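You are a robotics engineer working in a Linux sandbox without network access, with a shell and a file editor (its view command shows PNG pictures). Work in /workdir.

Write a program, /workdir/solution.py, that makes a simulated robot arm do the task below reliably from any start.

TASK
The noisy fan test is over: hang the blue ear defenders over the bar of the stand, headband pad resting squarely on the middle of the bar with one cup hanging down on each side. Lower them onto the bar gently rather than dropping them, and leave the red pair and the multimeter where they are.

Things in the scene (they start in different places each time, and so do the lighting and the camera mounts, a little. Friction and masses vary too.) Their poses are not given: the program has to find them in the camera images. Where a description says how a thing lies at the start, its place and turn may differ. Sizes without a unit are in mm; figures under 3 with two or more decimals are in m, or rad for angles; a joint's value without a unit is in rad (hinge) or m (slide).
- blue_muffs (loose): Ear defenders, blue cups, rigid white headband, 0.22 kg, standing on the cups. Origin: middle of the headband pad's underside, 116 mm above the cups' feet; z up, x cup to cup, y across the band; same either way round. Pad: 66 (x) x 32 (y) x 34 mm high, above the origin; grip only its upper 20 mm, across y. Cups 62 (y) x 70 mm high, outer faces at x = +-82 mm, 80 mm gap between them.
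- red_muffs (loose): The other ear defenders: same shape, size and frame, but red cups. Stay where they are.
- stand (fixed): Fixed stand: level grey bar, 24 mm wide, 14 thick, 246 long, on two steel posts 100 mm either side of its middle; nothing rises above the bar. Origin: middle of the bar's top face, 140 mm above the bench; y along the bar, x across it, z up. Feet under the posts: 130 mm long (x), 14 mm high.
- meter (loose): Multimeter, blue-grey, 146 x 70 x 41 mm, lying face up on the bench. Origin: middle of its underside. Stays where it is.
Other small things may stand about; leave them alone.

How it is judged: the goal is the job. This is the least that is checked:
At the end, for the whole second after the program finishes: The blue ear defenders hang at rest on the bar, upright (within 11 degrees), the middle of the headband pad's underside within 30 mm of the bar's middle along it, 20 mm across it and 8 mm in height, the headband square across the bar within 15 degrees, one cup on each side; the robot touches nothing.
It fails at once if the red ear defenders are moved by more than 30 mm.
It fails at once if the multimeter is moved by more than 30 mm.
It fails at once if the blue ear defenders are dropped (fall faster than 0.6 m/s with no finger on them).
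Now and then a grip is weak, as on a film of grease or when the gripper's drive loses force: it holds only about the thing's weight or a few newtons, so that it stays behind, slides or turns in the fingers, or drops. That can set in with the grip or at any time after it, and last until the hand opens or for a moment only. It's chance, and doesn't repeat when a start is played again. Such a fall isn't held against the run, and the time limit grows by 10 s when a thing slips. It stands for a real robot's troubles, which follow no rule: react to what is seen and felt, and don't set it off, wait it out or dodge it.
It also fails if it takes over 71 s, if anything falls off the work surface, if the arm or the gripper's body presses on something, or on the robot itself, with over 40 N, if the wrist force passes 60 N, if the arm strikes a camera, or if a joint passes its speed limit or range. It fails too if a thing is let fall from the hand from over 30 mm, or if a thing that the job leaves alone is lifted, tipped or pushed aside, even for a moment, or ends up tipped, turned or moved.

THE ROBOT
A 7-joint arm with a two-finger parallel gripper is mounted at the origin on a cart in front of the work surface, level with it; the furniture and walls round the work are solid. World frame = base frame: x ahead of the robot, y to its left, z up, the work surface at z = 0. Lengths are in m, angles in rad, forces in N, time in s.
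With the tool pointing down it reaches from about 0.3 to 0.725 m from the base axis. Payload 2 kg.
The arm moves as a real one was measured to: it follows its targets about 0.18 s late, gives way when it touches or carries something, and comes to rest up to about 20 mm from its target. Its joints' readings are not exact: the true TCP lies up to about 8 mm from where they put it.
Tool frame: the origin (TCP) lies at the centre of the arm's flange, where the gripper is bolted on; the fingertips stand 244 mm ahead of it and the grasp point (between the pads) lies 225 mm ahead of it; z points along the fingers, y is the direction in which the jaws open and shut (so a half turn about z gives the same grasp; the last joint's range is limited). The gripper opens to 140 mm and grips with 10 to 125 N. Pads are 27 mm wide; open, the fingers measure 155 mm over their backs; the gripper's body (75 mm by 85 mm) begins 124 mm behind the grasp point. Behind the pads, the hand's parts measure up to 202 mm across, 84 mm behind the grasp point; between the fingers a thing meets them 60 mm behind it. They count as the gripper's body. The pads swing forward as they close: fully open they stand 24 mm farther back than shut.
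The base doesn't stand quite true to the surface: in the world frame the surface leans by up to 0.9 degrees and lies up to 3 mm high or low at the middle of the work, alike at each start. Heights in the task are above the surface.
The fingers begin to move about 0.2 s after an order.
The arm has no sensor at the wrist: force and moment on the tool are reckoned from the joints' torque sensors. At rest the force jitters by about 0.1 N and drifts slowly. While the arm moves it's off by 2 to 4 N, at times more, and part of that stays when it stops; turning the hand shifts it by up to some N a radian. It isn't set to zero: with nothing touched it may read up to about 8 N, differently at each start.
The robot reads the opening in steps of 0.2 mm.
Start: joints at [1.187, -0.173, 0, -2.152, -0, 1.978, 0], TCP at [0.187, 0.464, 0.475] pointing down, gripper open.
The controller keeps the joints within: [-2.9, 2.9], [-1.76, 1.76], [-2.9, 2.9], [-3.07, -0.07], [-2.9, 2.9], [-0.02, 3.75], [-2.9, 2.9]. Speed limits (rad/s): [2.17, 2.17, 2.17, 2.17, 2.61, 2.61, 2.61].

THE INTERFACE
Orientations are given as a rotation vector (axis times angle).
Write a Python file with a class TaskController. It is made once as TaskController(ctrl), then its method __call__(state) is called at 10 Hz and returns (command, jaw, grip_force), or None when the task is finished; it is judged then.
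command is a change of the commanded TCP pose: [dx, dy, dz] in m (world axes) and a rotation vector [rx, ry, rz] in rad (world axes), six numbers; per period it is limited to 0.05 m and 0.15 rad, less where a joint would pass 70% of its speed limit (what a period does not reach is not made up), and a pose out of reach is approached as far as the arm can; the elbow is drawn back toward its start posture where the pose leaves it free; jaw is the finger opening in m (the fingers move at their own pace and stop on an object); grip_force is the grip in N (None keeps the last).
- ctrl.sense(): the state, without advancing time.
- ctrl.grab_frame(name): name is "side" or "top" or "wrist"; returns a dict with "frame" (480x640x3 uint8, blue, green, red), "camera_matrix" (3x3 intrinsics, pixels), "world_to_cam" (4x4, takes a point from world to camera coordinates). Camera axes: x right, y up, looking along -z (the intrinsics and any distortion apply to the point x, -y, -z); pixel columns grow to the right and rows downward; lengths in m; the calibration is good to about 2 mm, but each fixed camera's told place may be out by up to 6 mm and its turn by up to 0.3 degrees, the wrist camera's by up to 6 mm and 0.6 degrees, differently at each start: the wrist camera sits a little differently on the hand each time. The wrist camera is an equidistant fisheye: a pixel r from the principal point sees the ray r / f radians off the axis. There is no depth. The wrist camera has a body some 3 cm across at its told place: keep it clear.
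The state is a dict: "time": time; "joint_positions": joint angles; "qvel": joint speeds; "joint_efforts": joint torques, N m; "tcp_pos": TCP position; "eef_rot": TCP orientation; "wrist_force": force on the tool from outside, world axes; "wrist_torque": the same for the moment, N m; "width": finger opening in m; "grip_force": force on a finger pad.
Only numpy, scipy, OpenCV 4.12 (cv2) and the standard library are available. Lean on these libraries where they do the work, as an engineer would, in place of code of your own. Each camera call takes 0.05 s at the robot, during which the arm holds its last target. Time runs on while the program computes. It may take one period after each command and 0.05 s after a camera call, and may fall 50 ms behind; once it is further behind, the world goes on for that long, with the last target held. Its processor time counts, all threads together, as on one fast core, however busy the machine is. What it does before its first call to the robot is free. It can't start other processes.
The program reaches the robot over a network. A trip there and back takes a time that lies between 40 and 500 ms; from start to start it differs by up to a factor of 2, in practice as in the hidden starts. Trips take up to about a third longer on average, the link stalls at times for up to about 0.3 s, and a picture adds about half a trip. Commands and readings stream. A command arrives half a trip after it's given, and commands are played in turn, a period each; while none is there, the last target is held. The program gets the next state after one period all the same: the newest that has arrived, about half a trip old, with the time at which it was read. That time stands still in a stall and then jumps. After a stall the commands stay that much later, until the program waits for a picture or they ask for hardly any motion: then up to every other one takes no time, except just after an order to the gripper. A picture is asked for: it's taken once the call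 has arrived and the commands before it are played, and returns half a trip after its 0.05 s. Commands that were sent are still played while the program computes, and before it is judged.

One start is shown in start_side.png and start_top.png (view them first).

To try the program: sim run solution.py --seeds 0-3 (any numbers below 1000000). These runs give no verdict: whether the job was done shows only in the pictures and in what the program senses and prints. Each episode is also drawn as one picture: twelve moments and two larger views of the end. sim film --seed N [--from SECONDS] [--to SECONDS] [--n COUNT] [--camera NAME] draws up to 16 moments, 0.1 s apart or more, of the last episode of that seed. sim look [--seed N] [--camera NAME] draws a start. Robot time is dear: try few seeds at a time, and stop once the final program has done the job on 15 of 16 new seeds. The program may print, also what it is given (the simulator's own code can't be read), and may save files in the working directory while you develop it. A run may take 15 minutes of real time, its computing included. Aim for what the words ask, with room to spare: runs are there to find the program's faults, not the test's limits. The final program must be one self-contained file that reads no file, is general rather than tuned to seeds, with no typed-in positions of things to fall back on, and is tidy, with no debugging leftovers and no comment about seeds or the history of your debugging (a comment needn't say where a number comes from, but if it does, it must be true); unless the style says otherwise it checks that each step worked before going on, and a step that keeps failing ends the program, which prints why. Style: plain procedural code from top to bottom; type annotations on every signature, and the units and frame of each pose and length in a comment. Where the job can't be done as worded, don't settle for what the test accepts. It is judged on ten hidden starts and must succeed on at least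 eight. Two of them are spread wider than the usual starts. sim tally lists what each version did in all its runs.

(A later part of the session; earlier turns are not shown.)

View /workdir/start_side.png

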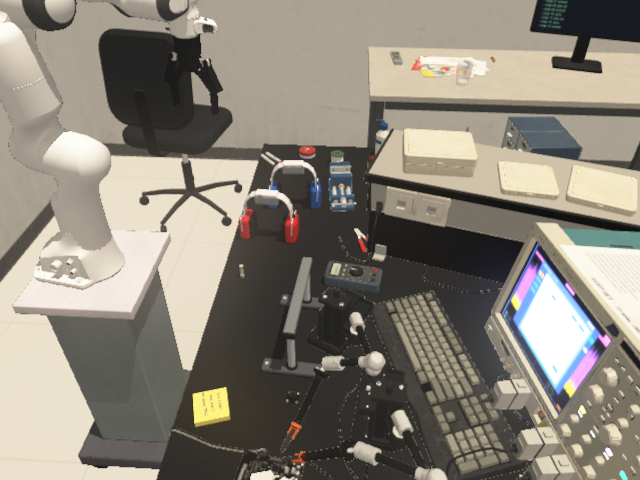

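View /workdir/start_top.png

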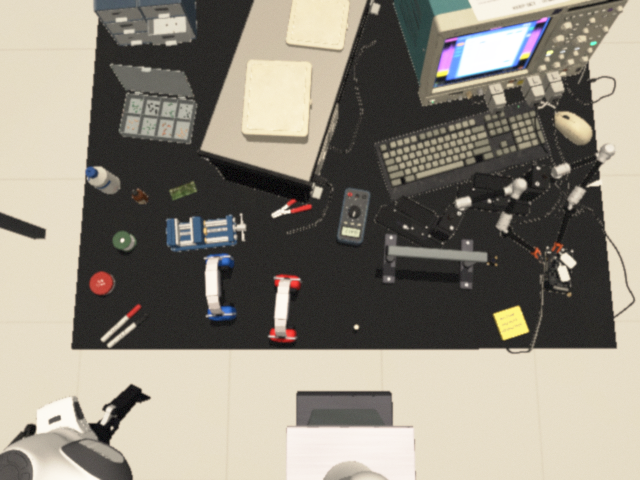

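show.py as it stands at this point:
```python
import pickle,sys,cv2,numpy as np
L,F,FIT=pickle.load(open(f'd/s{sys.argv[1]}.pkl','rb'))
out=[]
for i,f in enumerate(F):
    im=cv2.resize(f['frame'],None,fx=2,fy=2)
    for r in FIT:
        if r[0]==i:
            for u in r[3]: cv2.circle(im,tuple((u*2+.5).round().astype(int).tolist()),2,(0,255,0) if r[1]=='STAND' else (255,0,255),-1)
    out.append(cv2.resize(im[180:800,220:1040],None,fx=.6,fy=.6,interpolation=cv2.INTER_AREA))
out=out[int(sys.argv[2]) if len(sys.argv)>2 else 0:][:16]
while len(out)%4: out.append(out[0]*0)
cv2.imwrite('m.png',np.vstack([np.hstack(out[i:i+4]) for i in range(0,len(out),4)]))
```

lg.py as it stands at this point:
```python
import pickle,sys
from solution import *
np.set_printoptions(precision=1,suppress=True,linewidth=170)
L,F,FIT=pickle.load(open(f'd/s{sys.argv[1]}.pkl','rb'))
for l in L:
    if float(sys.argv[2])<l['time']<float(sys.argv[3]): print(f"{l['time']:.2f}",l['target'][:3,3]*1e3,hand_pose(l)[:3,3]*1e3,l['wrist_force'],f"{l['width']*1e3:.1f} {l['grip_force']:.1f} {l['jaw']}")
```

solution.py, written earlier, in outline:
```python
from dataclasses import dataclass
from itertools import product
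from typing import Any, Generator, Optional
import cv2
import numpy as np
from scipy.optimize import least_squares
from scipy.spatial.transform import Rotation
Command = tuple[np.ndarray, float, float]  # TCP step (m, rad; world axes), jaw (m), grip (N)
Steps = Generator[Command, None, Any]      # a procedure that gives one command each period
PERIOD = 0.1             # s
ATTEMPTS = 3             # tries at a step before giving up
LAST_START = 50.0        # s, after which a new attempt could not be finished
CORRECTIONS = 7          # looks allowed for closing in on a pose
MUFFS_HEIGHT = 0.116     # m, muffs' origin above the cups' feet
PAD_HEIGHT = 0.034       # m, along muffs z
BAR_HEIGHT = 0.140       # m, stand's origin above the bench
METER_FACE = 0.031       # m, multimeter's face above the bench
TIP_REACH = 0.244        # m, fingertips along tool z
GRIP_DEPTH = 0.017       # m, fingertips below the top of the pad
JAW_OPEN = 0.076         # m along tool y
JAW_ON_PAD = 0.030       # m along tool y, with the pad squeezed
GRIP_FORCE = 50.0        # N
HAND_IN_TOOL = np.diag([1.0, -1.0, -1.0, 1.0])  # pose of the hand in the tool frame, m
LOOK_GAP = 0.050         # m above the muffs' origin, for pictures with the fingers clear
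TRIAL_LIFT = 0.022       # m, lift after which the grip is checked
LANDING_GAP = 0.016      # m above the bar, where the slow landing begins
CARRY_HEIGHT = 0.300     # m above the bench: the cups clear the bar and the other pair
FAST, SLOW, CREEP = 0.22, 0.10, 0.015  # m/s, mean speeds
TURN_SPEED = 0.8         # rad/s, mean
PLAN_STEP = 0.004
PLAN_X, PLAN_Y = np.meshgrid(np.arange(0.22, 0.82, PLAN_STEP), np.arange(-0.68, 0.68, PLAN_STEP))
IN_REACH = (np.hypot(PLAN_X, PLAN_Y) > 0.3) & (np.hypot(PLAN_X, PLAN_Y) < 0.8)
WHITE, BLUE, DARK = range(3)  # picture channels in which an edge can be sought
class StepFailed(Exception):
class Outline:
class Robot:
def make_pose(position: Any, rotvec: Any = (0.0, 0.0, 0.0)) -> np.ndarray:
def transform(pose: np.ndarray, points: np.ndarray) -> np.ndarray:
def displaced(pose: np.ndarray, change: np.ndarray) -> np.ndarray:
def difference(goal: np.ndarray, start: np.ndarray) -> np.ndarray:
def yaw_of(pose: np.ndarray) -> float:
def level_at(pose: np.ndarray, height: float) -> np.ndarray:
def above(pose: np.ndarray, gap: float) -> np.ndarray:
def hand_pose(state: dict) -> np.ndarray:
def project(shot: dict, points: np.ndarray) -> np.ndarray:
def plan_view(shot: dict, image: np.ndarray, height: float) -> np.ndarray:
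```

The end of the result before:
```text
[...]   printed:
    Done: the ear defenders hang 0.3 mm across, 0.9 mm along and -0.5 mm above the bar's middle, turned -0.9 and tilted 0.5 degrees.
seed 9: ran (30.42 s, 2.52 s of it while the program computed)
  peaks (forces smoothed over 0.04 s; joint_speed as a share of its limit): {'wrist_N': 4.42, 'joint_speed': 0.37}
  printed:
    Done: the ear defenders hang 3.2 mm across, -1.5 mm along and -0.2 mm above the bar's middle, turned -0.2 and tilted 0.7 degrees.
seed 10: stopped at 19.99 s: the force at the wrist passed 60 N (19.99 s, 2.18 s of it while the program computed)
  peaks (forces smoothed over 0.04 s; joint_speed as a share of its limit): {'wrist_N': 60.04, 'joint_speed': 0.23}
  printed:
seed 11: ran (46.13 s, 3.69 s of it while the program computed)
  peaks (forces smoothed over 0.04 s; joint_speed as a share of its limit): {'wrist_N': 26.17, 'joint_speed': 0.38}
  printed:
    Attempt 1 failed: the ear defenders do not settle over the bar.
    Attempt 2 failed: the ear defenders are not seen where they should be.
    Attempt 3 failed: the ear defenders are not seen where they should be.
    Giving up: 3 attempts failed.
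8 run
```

```bash
cd /workdir; sed -n '/^seed 10:/,$p' last.txt | cut -c1-150; python3 show.py 11; cp $(ls -t pics/film_*_10.png | head -1) m2.png
```

View /workdir/m2.png

View /workdir/m.png

```text
seed 10: stopped at 19.99 s: the force at the wrist passed 60 N (19.99 s, 2.18 s of it while the program computed)
  peaks (forces smoothed over 0.04 s; joint_speed as a share of its limit): {'wrist_N': 60.04, 'joint_speed': 0.23}
  printed:
      0.4 FINGERS w [191.3 465.5 472.7] inhand [ 3.3 -3.1 -0.9] [-0.   0.   0.2] sh 1.00 F [1.6 4.5 2.6] w 140.0 g 0
      0.9 STAND w [ 575.6 -204.8  140. ] inhand [ 575.6 -204.8  140. ] [  0.    0.  -14.5] sh 0.89 F [1.6 4.5 2.7] w 140.0 g 0
      0.9 METER w [648.5  16.4  -0. ] inhand [648.5  16.4  -0. ] [ 0.   0.  -6.8] sh 1.00 F [1.6 4.5 2.7] w 140.0 g 0
      5.9 MUFFS w [480.9 345.9 117.4] inhand [ 14.9  -3.5 -45.6] [ 0.1 -1.3  3. ] sh 0.96 F [-0.2  4.4  2.9] w 76.0 g 0
      7.5 MUFFS w [480.9 346.1 117.8] inhand [  1.9  -1.2 -30.3] [-0.2  0.2  0.1] sh 0.99 F [0.6 4.2 3.3] w 76.0 g 0
      9.1 MUFFS w [480.8 346.2 118.1] inhand [-1.9  0.5  0.9] [-0.7  0.1 -0. ] sh 1.00 F [-0.1  4.1  5.2] w 76.0 g 0
      11.7 MUFFS w [483.4 349.9 128.8] inhand [-1.6 -0.4 -0.1] [-0.5  0.8  0.1] sh 0.90 F [-0.2  4.6 -0.3] w 28.9 g 49
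      16.6 STAND w [ 579.6 -214.3  133. ] inhand [   9.9   -7.2 -156.9] [ 0.3 -0.   0.9] sh 0.89 F [ 2.2  4.9 -1.1] w 28.9 g 49
      16.6 MUFFS w [ 569.7 -204.2  290. ] inhand [-2.2 -0.4  0.1] [-0.4 -0.   0.2] sh 0.82 F [ 2.2  4.9 -1.1] w 28.9 g 49
      19.3 STAND w [ 579.5 -213.7  131.6] inhand [  12.4  -10.4 -128.4] [-1.2  1.1  1.4] sh 0.88 F [-17.9  13.4  57.7] w 28.9 g 56
      19.3 MUFFS w [ 565.5 -203.1  260.8] inhand [-1.3 -0.6  1. ] [-1.1 -0.4 -0.4] sh 0.89 F [-17.9  13.4  57.7] w 28.9 g 56
seed 11: ran (46.13 s, 3.69 s of it while the program computed)
  peaks (forces smoothed over 0.04 s; joint_speed as a share of its limit): {'wrist_N': 26.17, 'joint_speed': 0.38}
  printed:
      0.4 FINGERS w [185.7 469.2 473.6] inhand [4.6 3.5 0.1] [ 0.  -0.  -0.4] sh 1.00 F [-1.9  1.9 -2.3] w 140.0 g 0
      1.0 STAND w [ 559.6 -171.7  140. ] inhand [ 559.6 -171.7  140. ] [  0.    0.  -19.1] sh 0.97 F [-2.2  1.8 -2.2] w 140.0 g 0
      1.0 METER w [647.2  16.5  -0. ] inhand [647.2  16.5  -0. ] [ 0.   0.  -9.6] sh 1.00 F [-2.2  1.8 -2.2] w 140.0 g 0
      6.4 MUFFS w [465.6 121.3 112.5] inhand [  6.9 -18.5 -53.2] [-0.6 -0.9  2.5] sh 0.94 F [-0.7 -0.  -0.6] w 76.0 g 0
      8.1 MUFFS w [465.7 120.6 113.1] inhand [ -0.5  -2.1 -27.4] [-0.2 -0.   0.1] sh 0.99 F [-1.  -0.6 -0.6] w 76.0 g 0
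      9.7 MUFFS w [465.6 120.8 113.2] inhand [-0.2  1.6 -1.1] [-0.  -0.1  0. ] sh 0.97 F [-1.8  0.1  0.2] w 76.0 g 0
      12.4 MUFFS w [471.3 121.9 124.6] inhand [ 0.   0.1 -1.5] [0.8 0.2 0.3] sh 0.88 F [-0.9  0.1 -3.6] w 28.7 g 49
      17.2 STAND w [ 571.6 -175.8  132.7] inhand [  15.4    5.1 -159.3] [0.7 0.3 0.6] sh 0.79 F [-4.   3.7 -4.7] w 28.7 g 49
      17.2 MUFFS w [ 555.4 -173.5  290.7] inhand [-0.   0.3 -1.4] [0.7 0.2 0.2] sh 0.86 F [-4.   3.7 -4.7] w 28.7 g 49
      19.9 STAND w [ 572.  -174.9  133.3] inhand [ 10.5   0.6 -23.5] [ 0.6 -2.   0.5] sh 0.75 F [-7.1  4.5  2.6] w 28.9 g 49
      19.9 MUFFS w [ 563.  -172.1  155.3] inhand [ 0.2  0.3 -1.7] [0.7 0.2 0.1] sh 0.91 F [-7.1  4.5  2.6] w 28.9 g 49
      21.4 STAND w [ 572.6 -175.   133.6] inhand [ 10.1   0.2 -23.2] [ 0.3 -1.2  0.4] sh 0.78 F [-10.9   5.    3.7] w 28.9 g 50
      21.4 MUFFS w [ 563.  -171.8  155.1] inhand [-0.5  0.2 -1.8] [0.7 0.3 0. ] sh 0.86 F [-10.9   5.    3.7] w 28.9 g 50
      23.0 STAND w [ 572.3 -175.   133.7] inhand [  8.9  -0.2 -23.1] [ 0.2 -0.8  0.6] sh 0.74 F [-13.5   5.3   5.1] w 28.9 g 50
      23.0 MUFFS w [ 563.7 -171.7  155.5] inhand [-0.5  0.2 -1.4] [ 0.6  1.  -0.1] sh 0.87 F [-13.5   5.3   5.1] w 28.9 g 50
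      24.5 STAND w [ 573.4 -175.2  133.7] inhand [  9.4  -0.7 -22.8] [0.2 0.1 0.4] sh 0.72 F [-16.6   5.6   6.1] w 28.9 g 50
      24.5 MUFFS w [ 563.8 -171.2  154.9] inhand [-0.9  0.1 -1.7] [ 0.6  1.3 -0.2] sh 0.84 F [-16.6   5.6   6.1] w 28.9 g 50
      26.0 STAND w [ 573.6 -175.4  133.9] inhand [  9.2  -0.8 -22.8] [0.3 0.2 0.2] sh 0.69 F [-19.8   6.    7.8] w 28.9 g 50
      26.0 MUFFS w [ 564.4 -171.5  155.3] inhand [-0.7  0.1 -1.4] [ 0.6  2.1 -0.5] sh 0.84 F [-19.8   6.    7.8] w 28.9 g 50
      27.5 STAND w [ 573.8 -175.5  133.9] inhand [  8.6  -0.6 -22.9] [ 0.5  1.  -0.2] sh 0.66 F [-22.3   7.1   9.6] w 28.9 g 51
      27.5 MUFFS w [ 564.2 -171.5  155.2] inhand [-1.4  0.2 -1.4] [ 0.8  2.3 -0.6] sh 0.86 F [-22.3   7.1   9.6] w 28.9 g 51
    Attempt 1 failed: the ear defenders do not settle over the bar.
      30.9 STAND w [ 571.8 -176.1  132.1] inhand [  10.5    5.5 -157.9] [0.9 0.1 0.6] sh 0.85 F [-3.7  3.2 -3.2] w 28.7 g 49
      30.9 MUFFS w [ 531.4 -166.3  297.1] inhand [-30.7  -0.2   7.1] [0.  0.1 0. ] sh 0.58 F [-3.7  3.2 -3.2] w 28.7 g 49
      32.7 STAND w [ 570.9 -177.5  132.5] inhand [ -27.4   -1.2 -158.6] [0.2 0.2 1. ] sh 0.85 F [-4.   2.8 -3.3] w 28.7 g 49
      32.7 MUFFS w [ 567.7 -174.8  298.1] inhand [-30.7  -0.2   7.1] [0.  0.1 0. ] sh 0.58 F [-4.   2.8 -3.3] w 28.7 g 49
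      35.5 STAND w [ 570.9 -176.   133.6] inhand [-25.5   0.2 -12.7] [ 0.  -1.6  1.4] sh 0.86 F [-4.2  4.5 -2.7] w 28.7 g 50
      35.5 MUFFS w [ 566.  -175.3  153.7] inhand [-30.9  -0.7   7.3] [-0.7 -0.2  0.3] sh 0.58 F [-4.2  4.5 -2.7] w 28.7 g 50
      36.9 STAND w [ 570.9 -176.   133.9] inhand [-26.3   1.  -10.3] [-0.6 -1.2  0.3] sh 0.82 F [-6.8  4.6 -1.7] w 28.7 g 50
      36.9 MUFFS w [ 569.9 -177.   141.6] inhand [-27.2  -0.1  -2.6] [ 1.  -3.2  0.3] sh 0.36 F [-6.8  4.6 -1.7] w 28.7 g 50
    Attempt 2 failed: the ear defenders are not seen where they should be.
      39.9 STAND w [ 572.  -176.3  131.6] inhand [   9.9   -6.8 -162.4] [-1.  -0.3  0.8] sh 0.89 F [-3.9  3.5 -2.5] w 28.7 g 50
      39.9 MUFFS w [ 535.5 -161.   302.4] inhand [-30.6  -0.7   8.1] [-0.7 -0.2  0.3] sh 0.56 F [-3.9  3.5 -2.5] w 28.7 g 50
      41.7 STAND w [ 571.2 -177.6  132.4] inhand [ -25.3   -6.3 -158.7] [-0.7  0.4  0.7] sh 0.84 F [-3.6  2.4 -3.5] w 28.7 g 50
      41.7 MUFFS w [ 573.8 -174.6  294.2] inhand [-22.7  -0.7   3. ] [-1.3 12.   0.4] sh 0.74 F [-3.6  2.4 -3.5] w 28.7 g 50
      44.5 STAND w [ 571.7 -175.8  133.8] inhand [-23.5   3.1 -27.4] [-0.4 10.7  1.7] sh 0.68 F [-8.7  5.9  7.8] w 28.7 g 52
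      44.5 MUFFS w [ 565.3 -176.8  173. ] inhand [-21.8   0.4  12.3] [0.4 0.  2.1] sh 0.33 F [-8.7  5.9  7.8] w 28.7 g 52
    Attempt 3 failed: the ear defenders are not seen where they should be.
    Giving up: 3 attempts failed.
    LOG /workdir/d/r_6899869799.pkl
seed 5 drawn, picture: /workdir/pics/film_24_5.png
seed 6 drawn, picture: /workdir/pics/film_24_6.png
seed 7 drawn, picture: /workdir/pics/film_24_7.png
seed 8 drawn, picture: /workdir/pics/film_24_8.png
seed 9 drawn, picture: /workdir/pics/film_24_9.png
seed 10 drawn, picture: /workdir/pics/film_24_10.png
seed 11 drawn, picture: /workdir/pics/film_24_11.png
seed 12 drawn, picture: /workdir/pics/film_24_12.png
8 run
```

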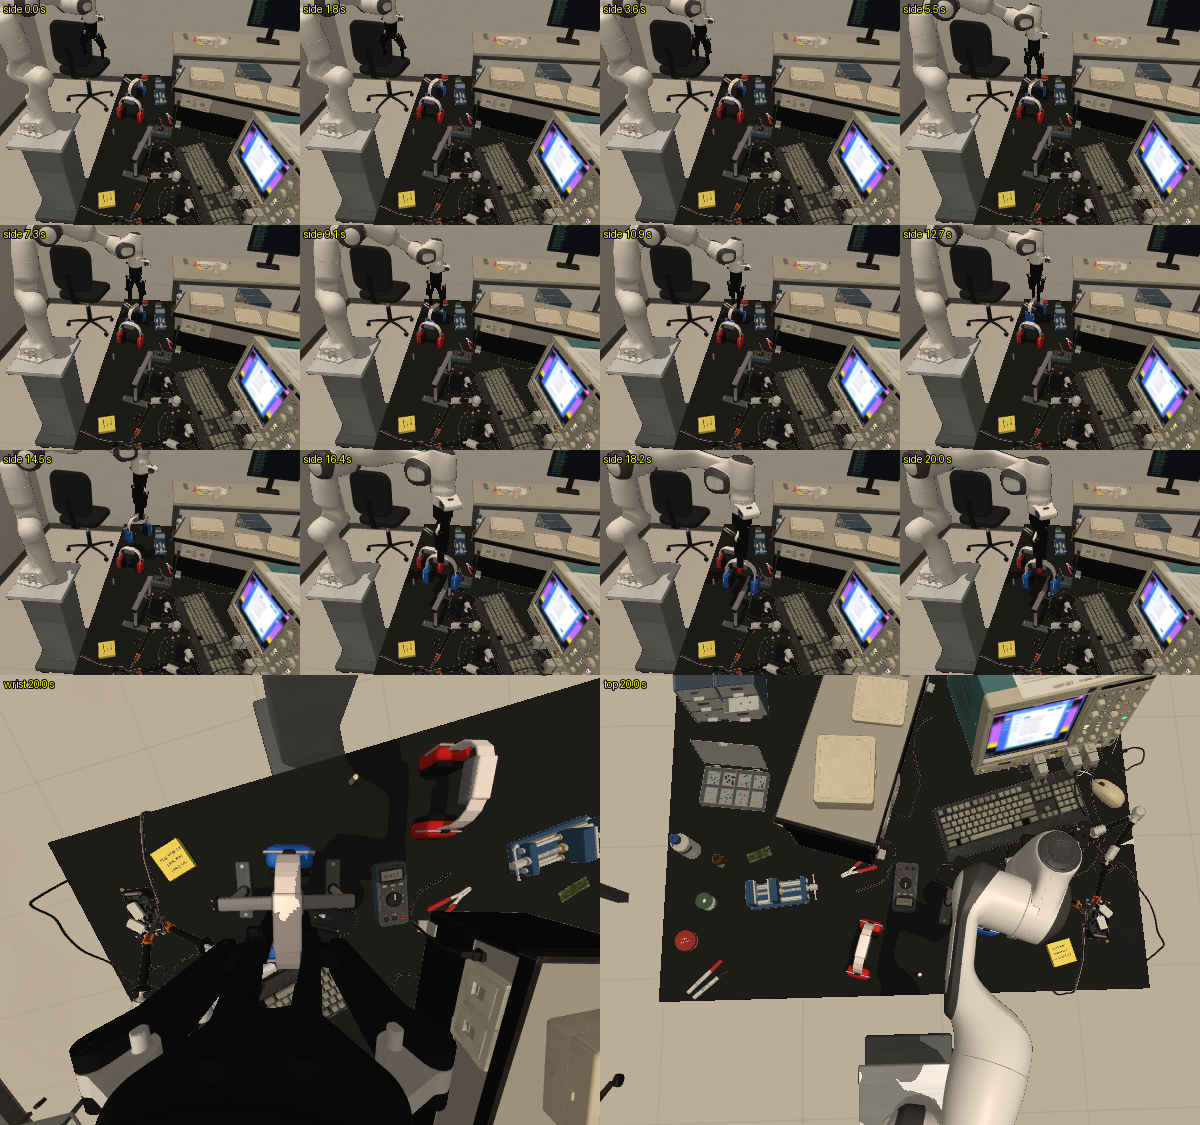

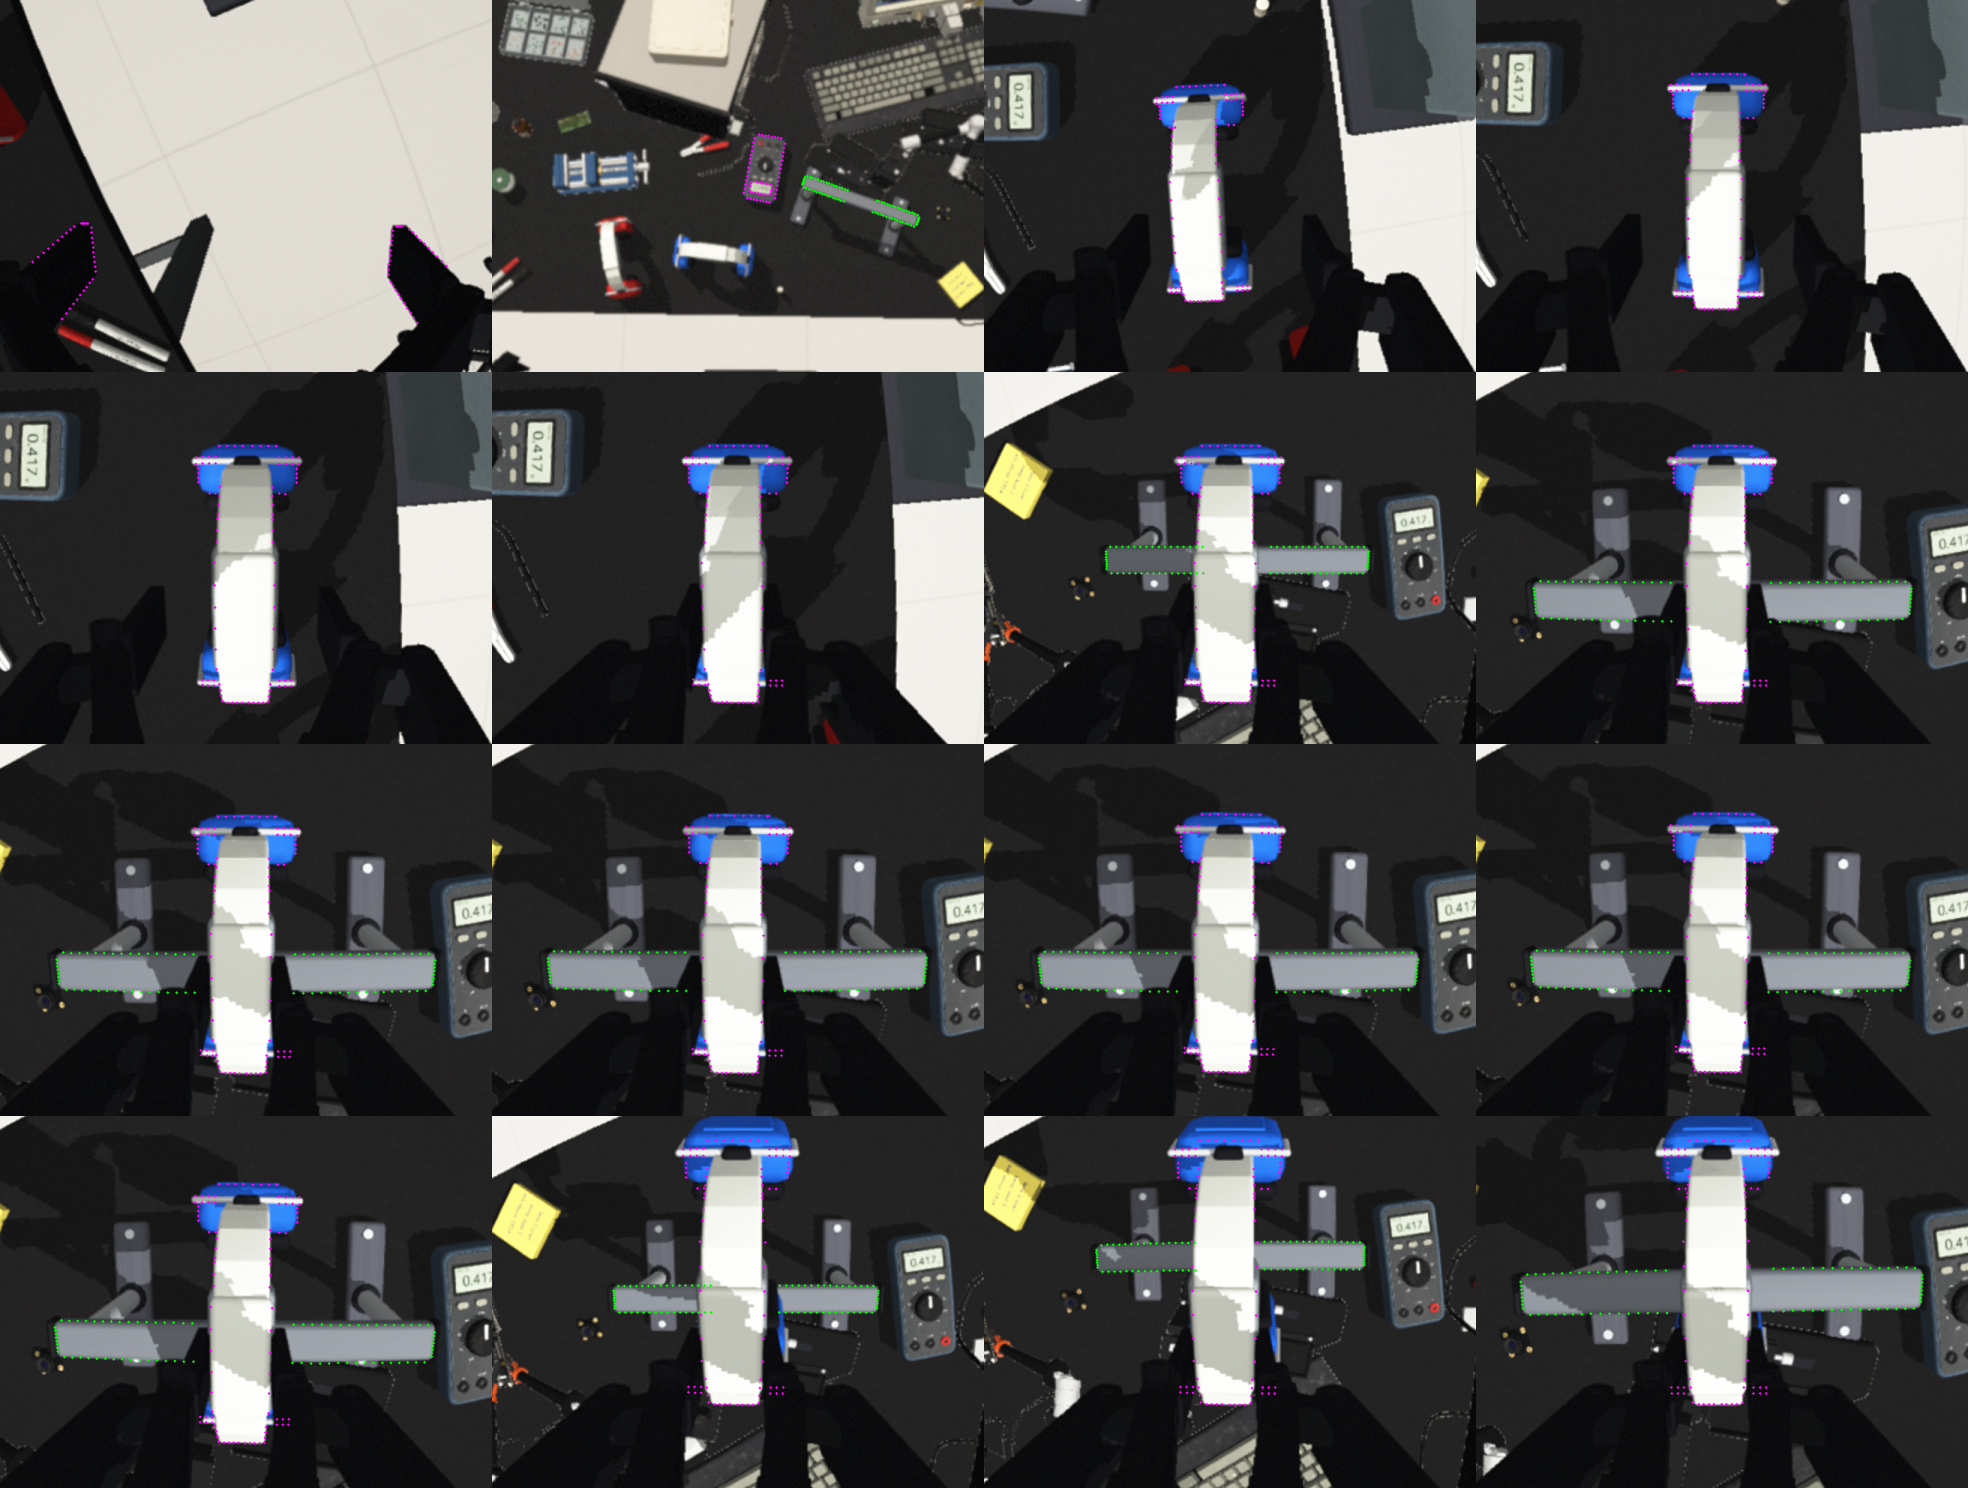

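```bash
cd /workdir; cat > f.py <<'E'
from solution import *
import pickle,glob
def g(im): return (255*np.clip(im/150,0,1)**.7).astype('u1')
def crop(im,x,y,w,k):
    im=cv2.resize(g(im[y:y+w,x:x+w]),None,fx=k,fy=k,interpolation=cv2.INTER_CUBIC)
    for u in range(0,w,10):
        cv2.putText(im,str(x+u),(u*k+k//2,16),0,.35,(0,255,0));im[:6,u*k+k//2]=(0,255,0)
        cv2.putText(im,str(y+u),(8,u*k+k//2+3),0,.35,(0,255,0));im[u*k+k//2,:6]=(0,255,0)
    return im
L,F,FIT=pickle.load(open('d/s5.pkl','rb'))
P=pickle.load(open(sorted(glob.glob('d/p_*'))[0],'rb'))
L,Q=pickle.load(open(sorted(glob.glob('d/q_*'))[0],'rb'))
cv2.imwrite('m.png',np.vstack([np.hstack([crop(P['top']['frame'],355,130,160,5),crop(P['side']['frame'],280,265,160,5)]),np.hstack([crop(Q[7]['frame'],220,280,200,4),crop(Q[8]['frame'],220,280,200,4)])]))
E
python3 f.py
```

View /workdir/m.png

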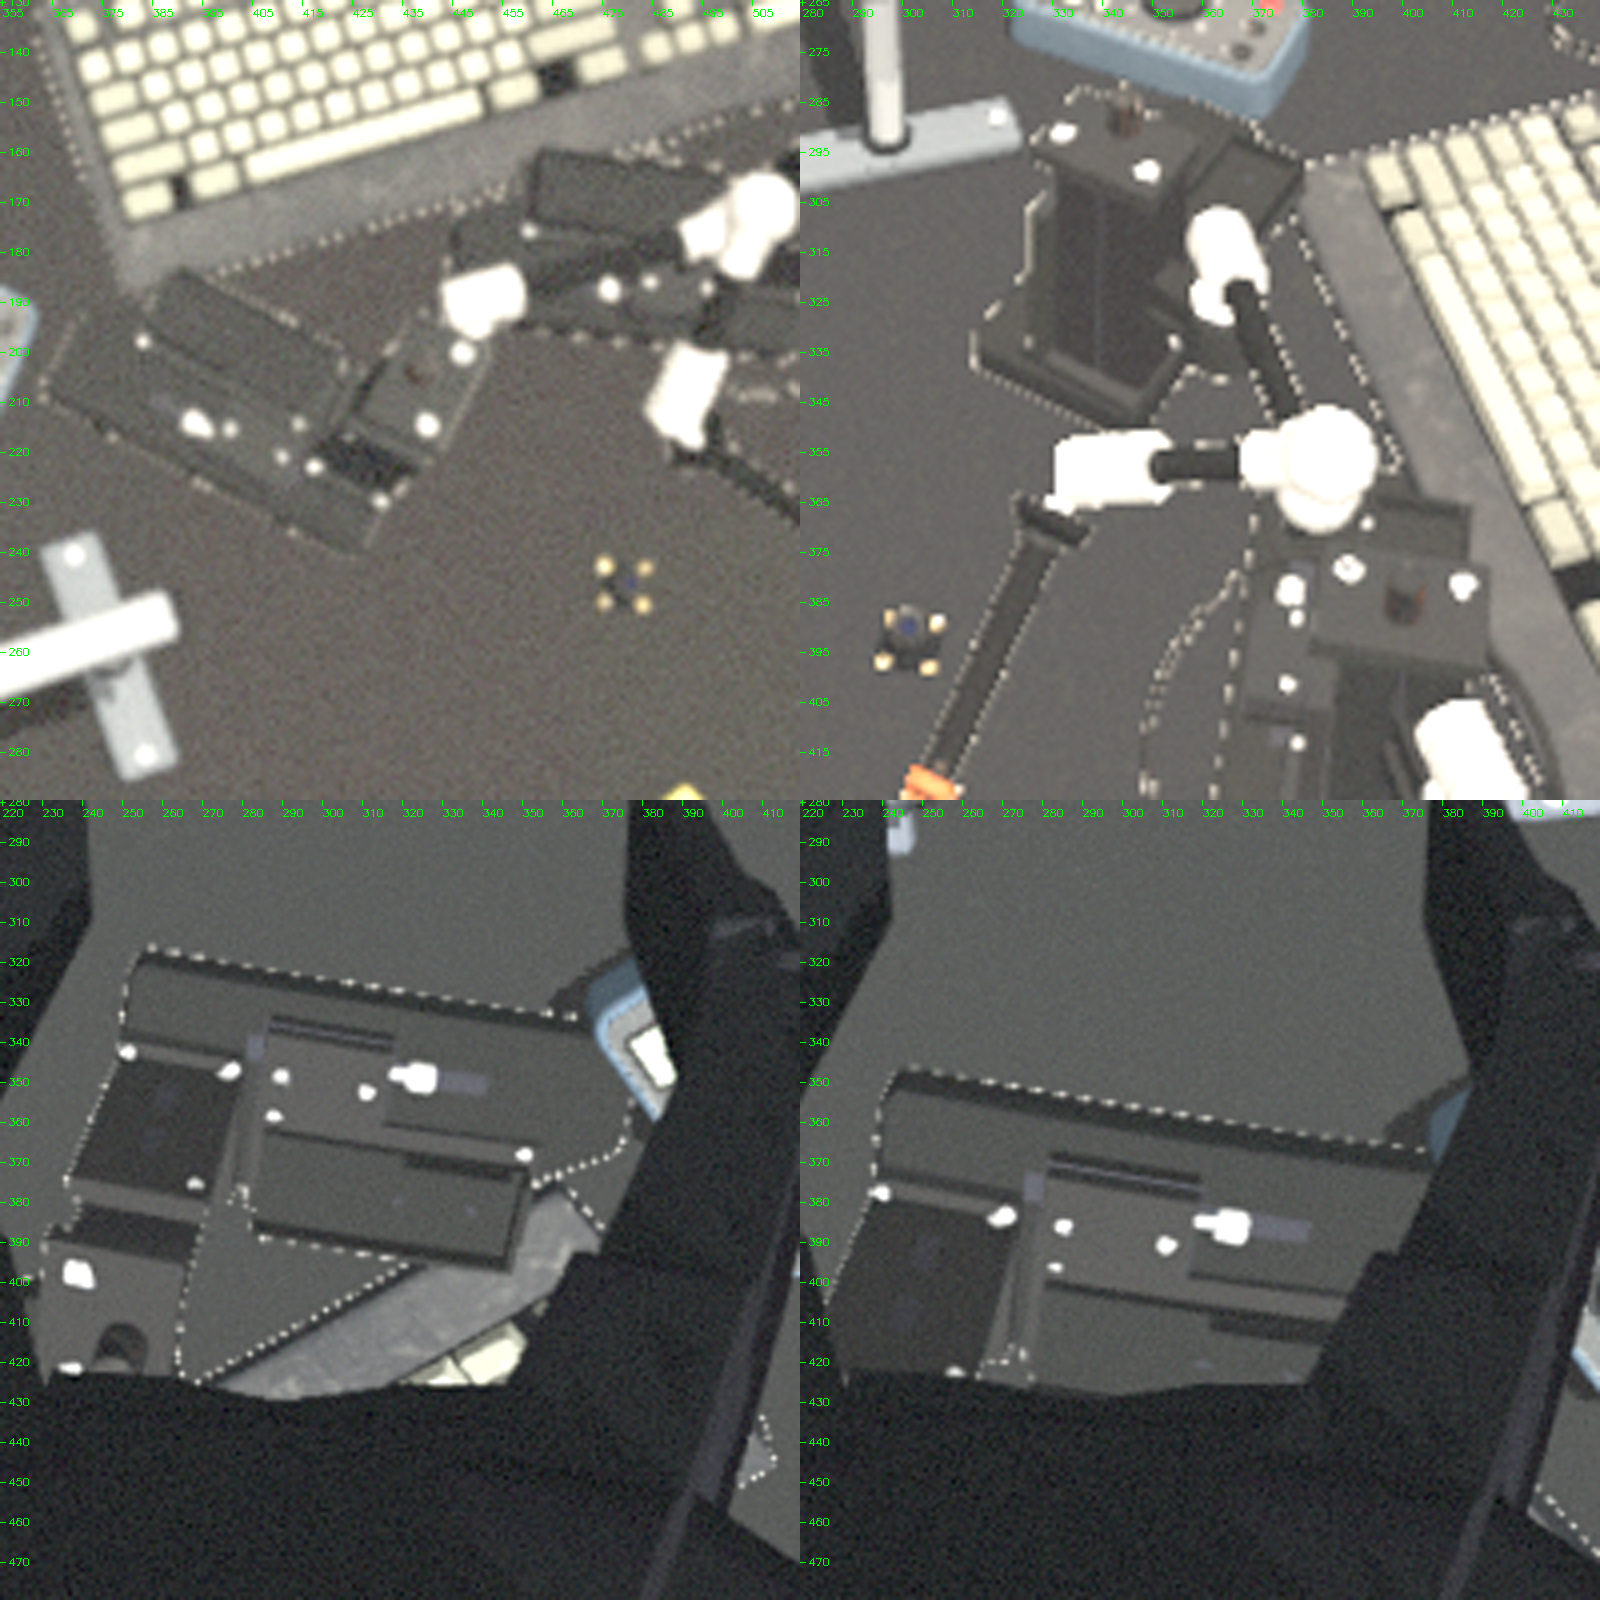

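```bash
cd /workdir; cat > g.py <<'E'
from solution import *
import pickle,glob
np.set_printoptions(precision=0,suppress=True)
P=pickle.load(open(sorted(glob.glob('d/p_*'))[0],'rb'))
for n,a,b in[('s1',(438,214.5),(332,291)),('s2',(445,200),(349,298.5)),('base',(424,240),(314,333)),('cyl',(449,190),(364,314)),('cyl2',(490,208),(341,358)),('ball',(505,170),(385,355))]:
    r=least_squares(lambda p:np.r_[project(P['top'],p)-a,project(P['side'],p)-b],[.6,-.2,.1]);print(n,r.x*1e3,r.fun)
def back(a,z): return least_squares(lambda p:project(P['top'],np.r_[p,z])-a,[.6,-.2]).x*1e3
print('plate',[back(a,.145) for a in[(423,212),(438,221),(450,199),(436,192)]])
print('base',[back(a,.012) for a in[(424,240),(362,208),(429,230),(415,223)]])
print('slide',[back(a,.035) for a in[(392,214),(398,215),(409,221),(412,214),(381,198)]])
for s,x,y,a in[(10,575.6,-204.8,-14.5),(11,563,-165,-19.1),(18,556,-150,-17),(23,570,-137,-15),(17,533,-191,-6),(16,532,-119,-6),(31,532,-149,-1),(8,569,-43,11)]:
    T=make_pose((x,y,0),(0,0,np.radians(a)));print(s,transform(T,np.array([[82,31,0],[82,-31,0],[40,31,0],[40,-31,0]]))[:,:2].round().tolist())
E
python3 g.py; python3 lg.py 11 17.2 20.2
```

```text
s1 [ 624. -232.  138.] [-0. -1. -1.  0.]
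s2 [ 660. -251.  136.] [-0. -1. -1.  0.]
base [ 584. -222.   -4.] [-0. -1. -0.  0.]
cyl [ 691. -268.  110.] [-0. -1. -1.  0.]
cyl2 [ 647. -370.   94.] [-0. -1. -1.  0.]
ball [ 728. -398.  141.] [-0. -0. -0.  0.]
plate [array([ 627., -195.]), array([ 605., -229.]), array([ 658., -261.]), array([ 676., -229.])]
base [array([ 580., -219.]), array([669., -60.]), array([ 607., -233.]), array([ 626., -198.])]
slide [array([ 647., -135.]), array([ 644., -151.]), array([ 627., -179.]), array([ 646., -187.]), array([ 690., -109.])]
10 [[663.0, -195.0], [647.0, -255.0], [622.0, -185.0], [607.0, -245.0]]
11 [[651.0, -163.0], [630.0, -221.0], [611.0, -149.0], [591.0, -207.0]]
18 [[643.0, -144.0], [625.0, -204.0], [603.0, -132.0], [585.0, -191.0]]
23 [[657.0, -128.0], [641.0, -188.0], [617.0, -117.0], [601.0, -177.0]]
17 [[618.0, -169.0], [611.0, -230.0], [576.0, -164.0], [570.0, -226.0]]
16 [[617.0, -97.0], [610.0, -158.0], [575.0, -92.0], [569.0, -154.0]]
31 [[615.0, -119.0], [613.0, -181.0], [573.0, -119.0], [571.0, -181.0]]
8 [[644.0, 3.0], [655.0, -58.0], [602.0, -5.0], [614.0, -66.0]]
17.43 [ 559.9 -171.7  297.3] [ 555.3 -173.7  292. ] [-4.1  3.7 -4.6] 28.7 49.0 0.0
17.51 [ 560.5 -171.8  291.8] [ 555.4 -173.6  292. ] [-4.1  3.7 -4.8] 28.7 49.0 0.0
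17.61 [ 561.6 -172.   282.7] [ 555.4 -173.6  292. ] [-3.8  3.7 -4.8] 28.7 49.0 0.0
17.72 [ 563.  -172.2  270.2] [ 555.4 -173.6  292. ] [-3.8  3.8 -4.8] 28.7 49.0 0.0
17.82 [ 564.7 -172.4  254.9] [ 555.4 -173.6  292. ] [-3.9  3.7 -4.8] 28.7 49.0 0.0
17.93 [ 566.7 -172.7  237.9] [ 555.4 -173.5  291.9] [-3.8  3.7 -4.4] 28.7 49.0 0.0
18.02 [ 568.7 -173.   220.2] [ 555.3 -173.5  291.1] [-3.2  3.4 -4.4] 28.7 49.0 0.0
18.12 [ 570.6 -173.2  203.1] [ 555.2 -173.4  288.6] [-3.2  3.4 -3.8] 28.7 49.0 0.0
18.22 [ 572.4 -173.5  187.8] [ 554.9 -173.4  283.6] [-3.6  2.7 -3.5] 28.7 49.0 0.0
18.32 [ 573.8 -173.7  175.3] [ 556.6 -173.9  274.1] [-2.7  2.  -2.8] 28.7 49.0 0.0
18.42 [ 574.8 -173.8  166.3] [ 558.9 -174.5  262.3] [-3.6  3.  -1.7] 28.7 49.0 0.0
18.52 [ 575.4 -173.9  160.8] [ 560.7 -174.6  246. ] [-4.3  3.8 -2.2] 28.7 49.0 0.0
18.62 [ 575.7 -174.   158.4] [ 561.5 -174.1  226.1] [-4.2  3.9 -2. ] 28.7 49.0 0.0
18.71 [ 575.8 -174.   158. ] [ 561.9 -173.7  210.6] [-4.1  5.1 -2.5] 28.7 49.0 0.0
18.82 [ 575.8 -174.   158. ] [ 562.3 -173.1  190.5] [-6.1  5.4 -1.9] 28.7 49.0 0.0
18.93 [ 575.8 -174.   158. ] [ 562.7 -172.8  176. ] [-5.3  5.7 -2.2] 28.7 49.0 0.0
19.02 [ 575.8 -174.   158. ] [ 563.  -172.6  165.6] [-6.1  5.  -2.3] 28.7 49.0 0.0
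19.12 [ 575.8 -174.   158. ] [ 563.1 -172.5  157.6] [-10.3   4.    7.6] 28.9 50.1 0.0
19.19 [ 575.8 -174.   158. ] [ 562.7 -172.3  157.1] [-6.8  4.6  1.6] 28.7 49.3 0.0
19.32 [ 577.7 -174.6  158. ] [ 562.7 -172.3  157.1] [-7.3  4.8  2.7] 28.9 49.4 0.0
20.16 [ 582.9 -176.2  158. ] [ 562.7 -172.3  157.1] [-6.9  4.3  2.4] 28.9 49.4 0.0
```

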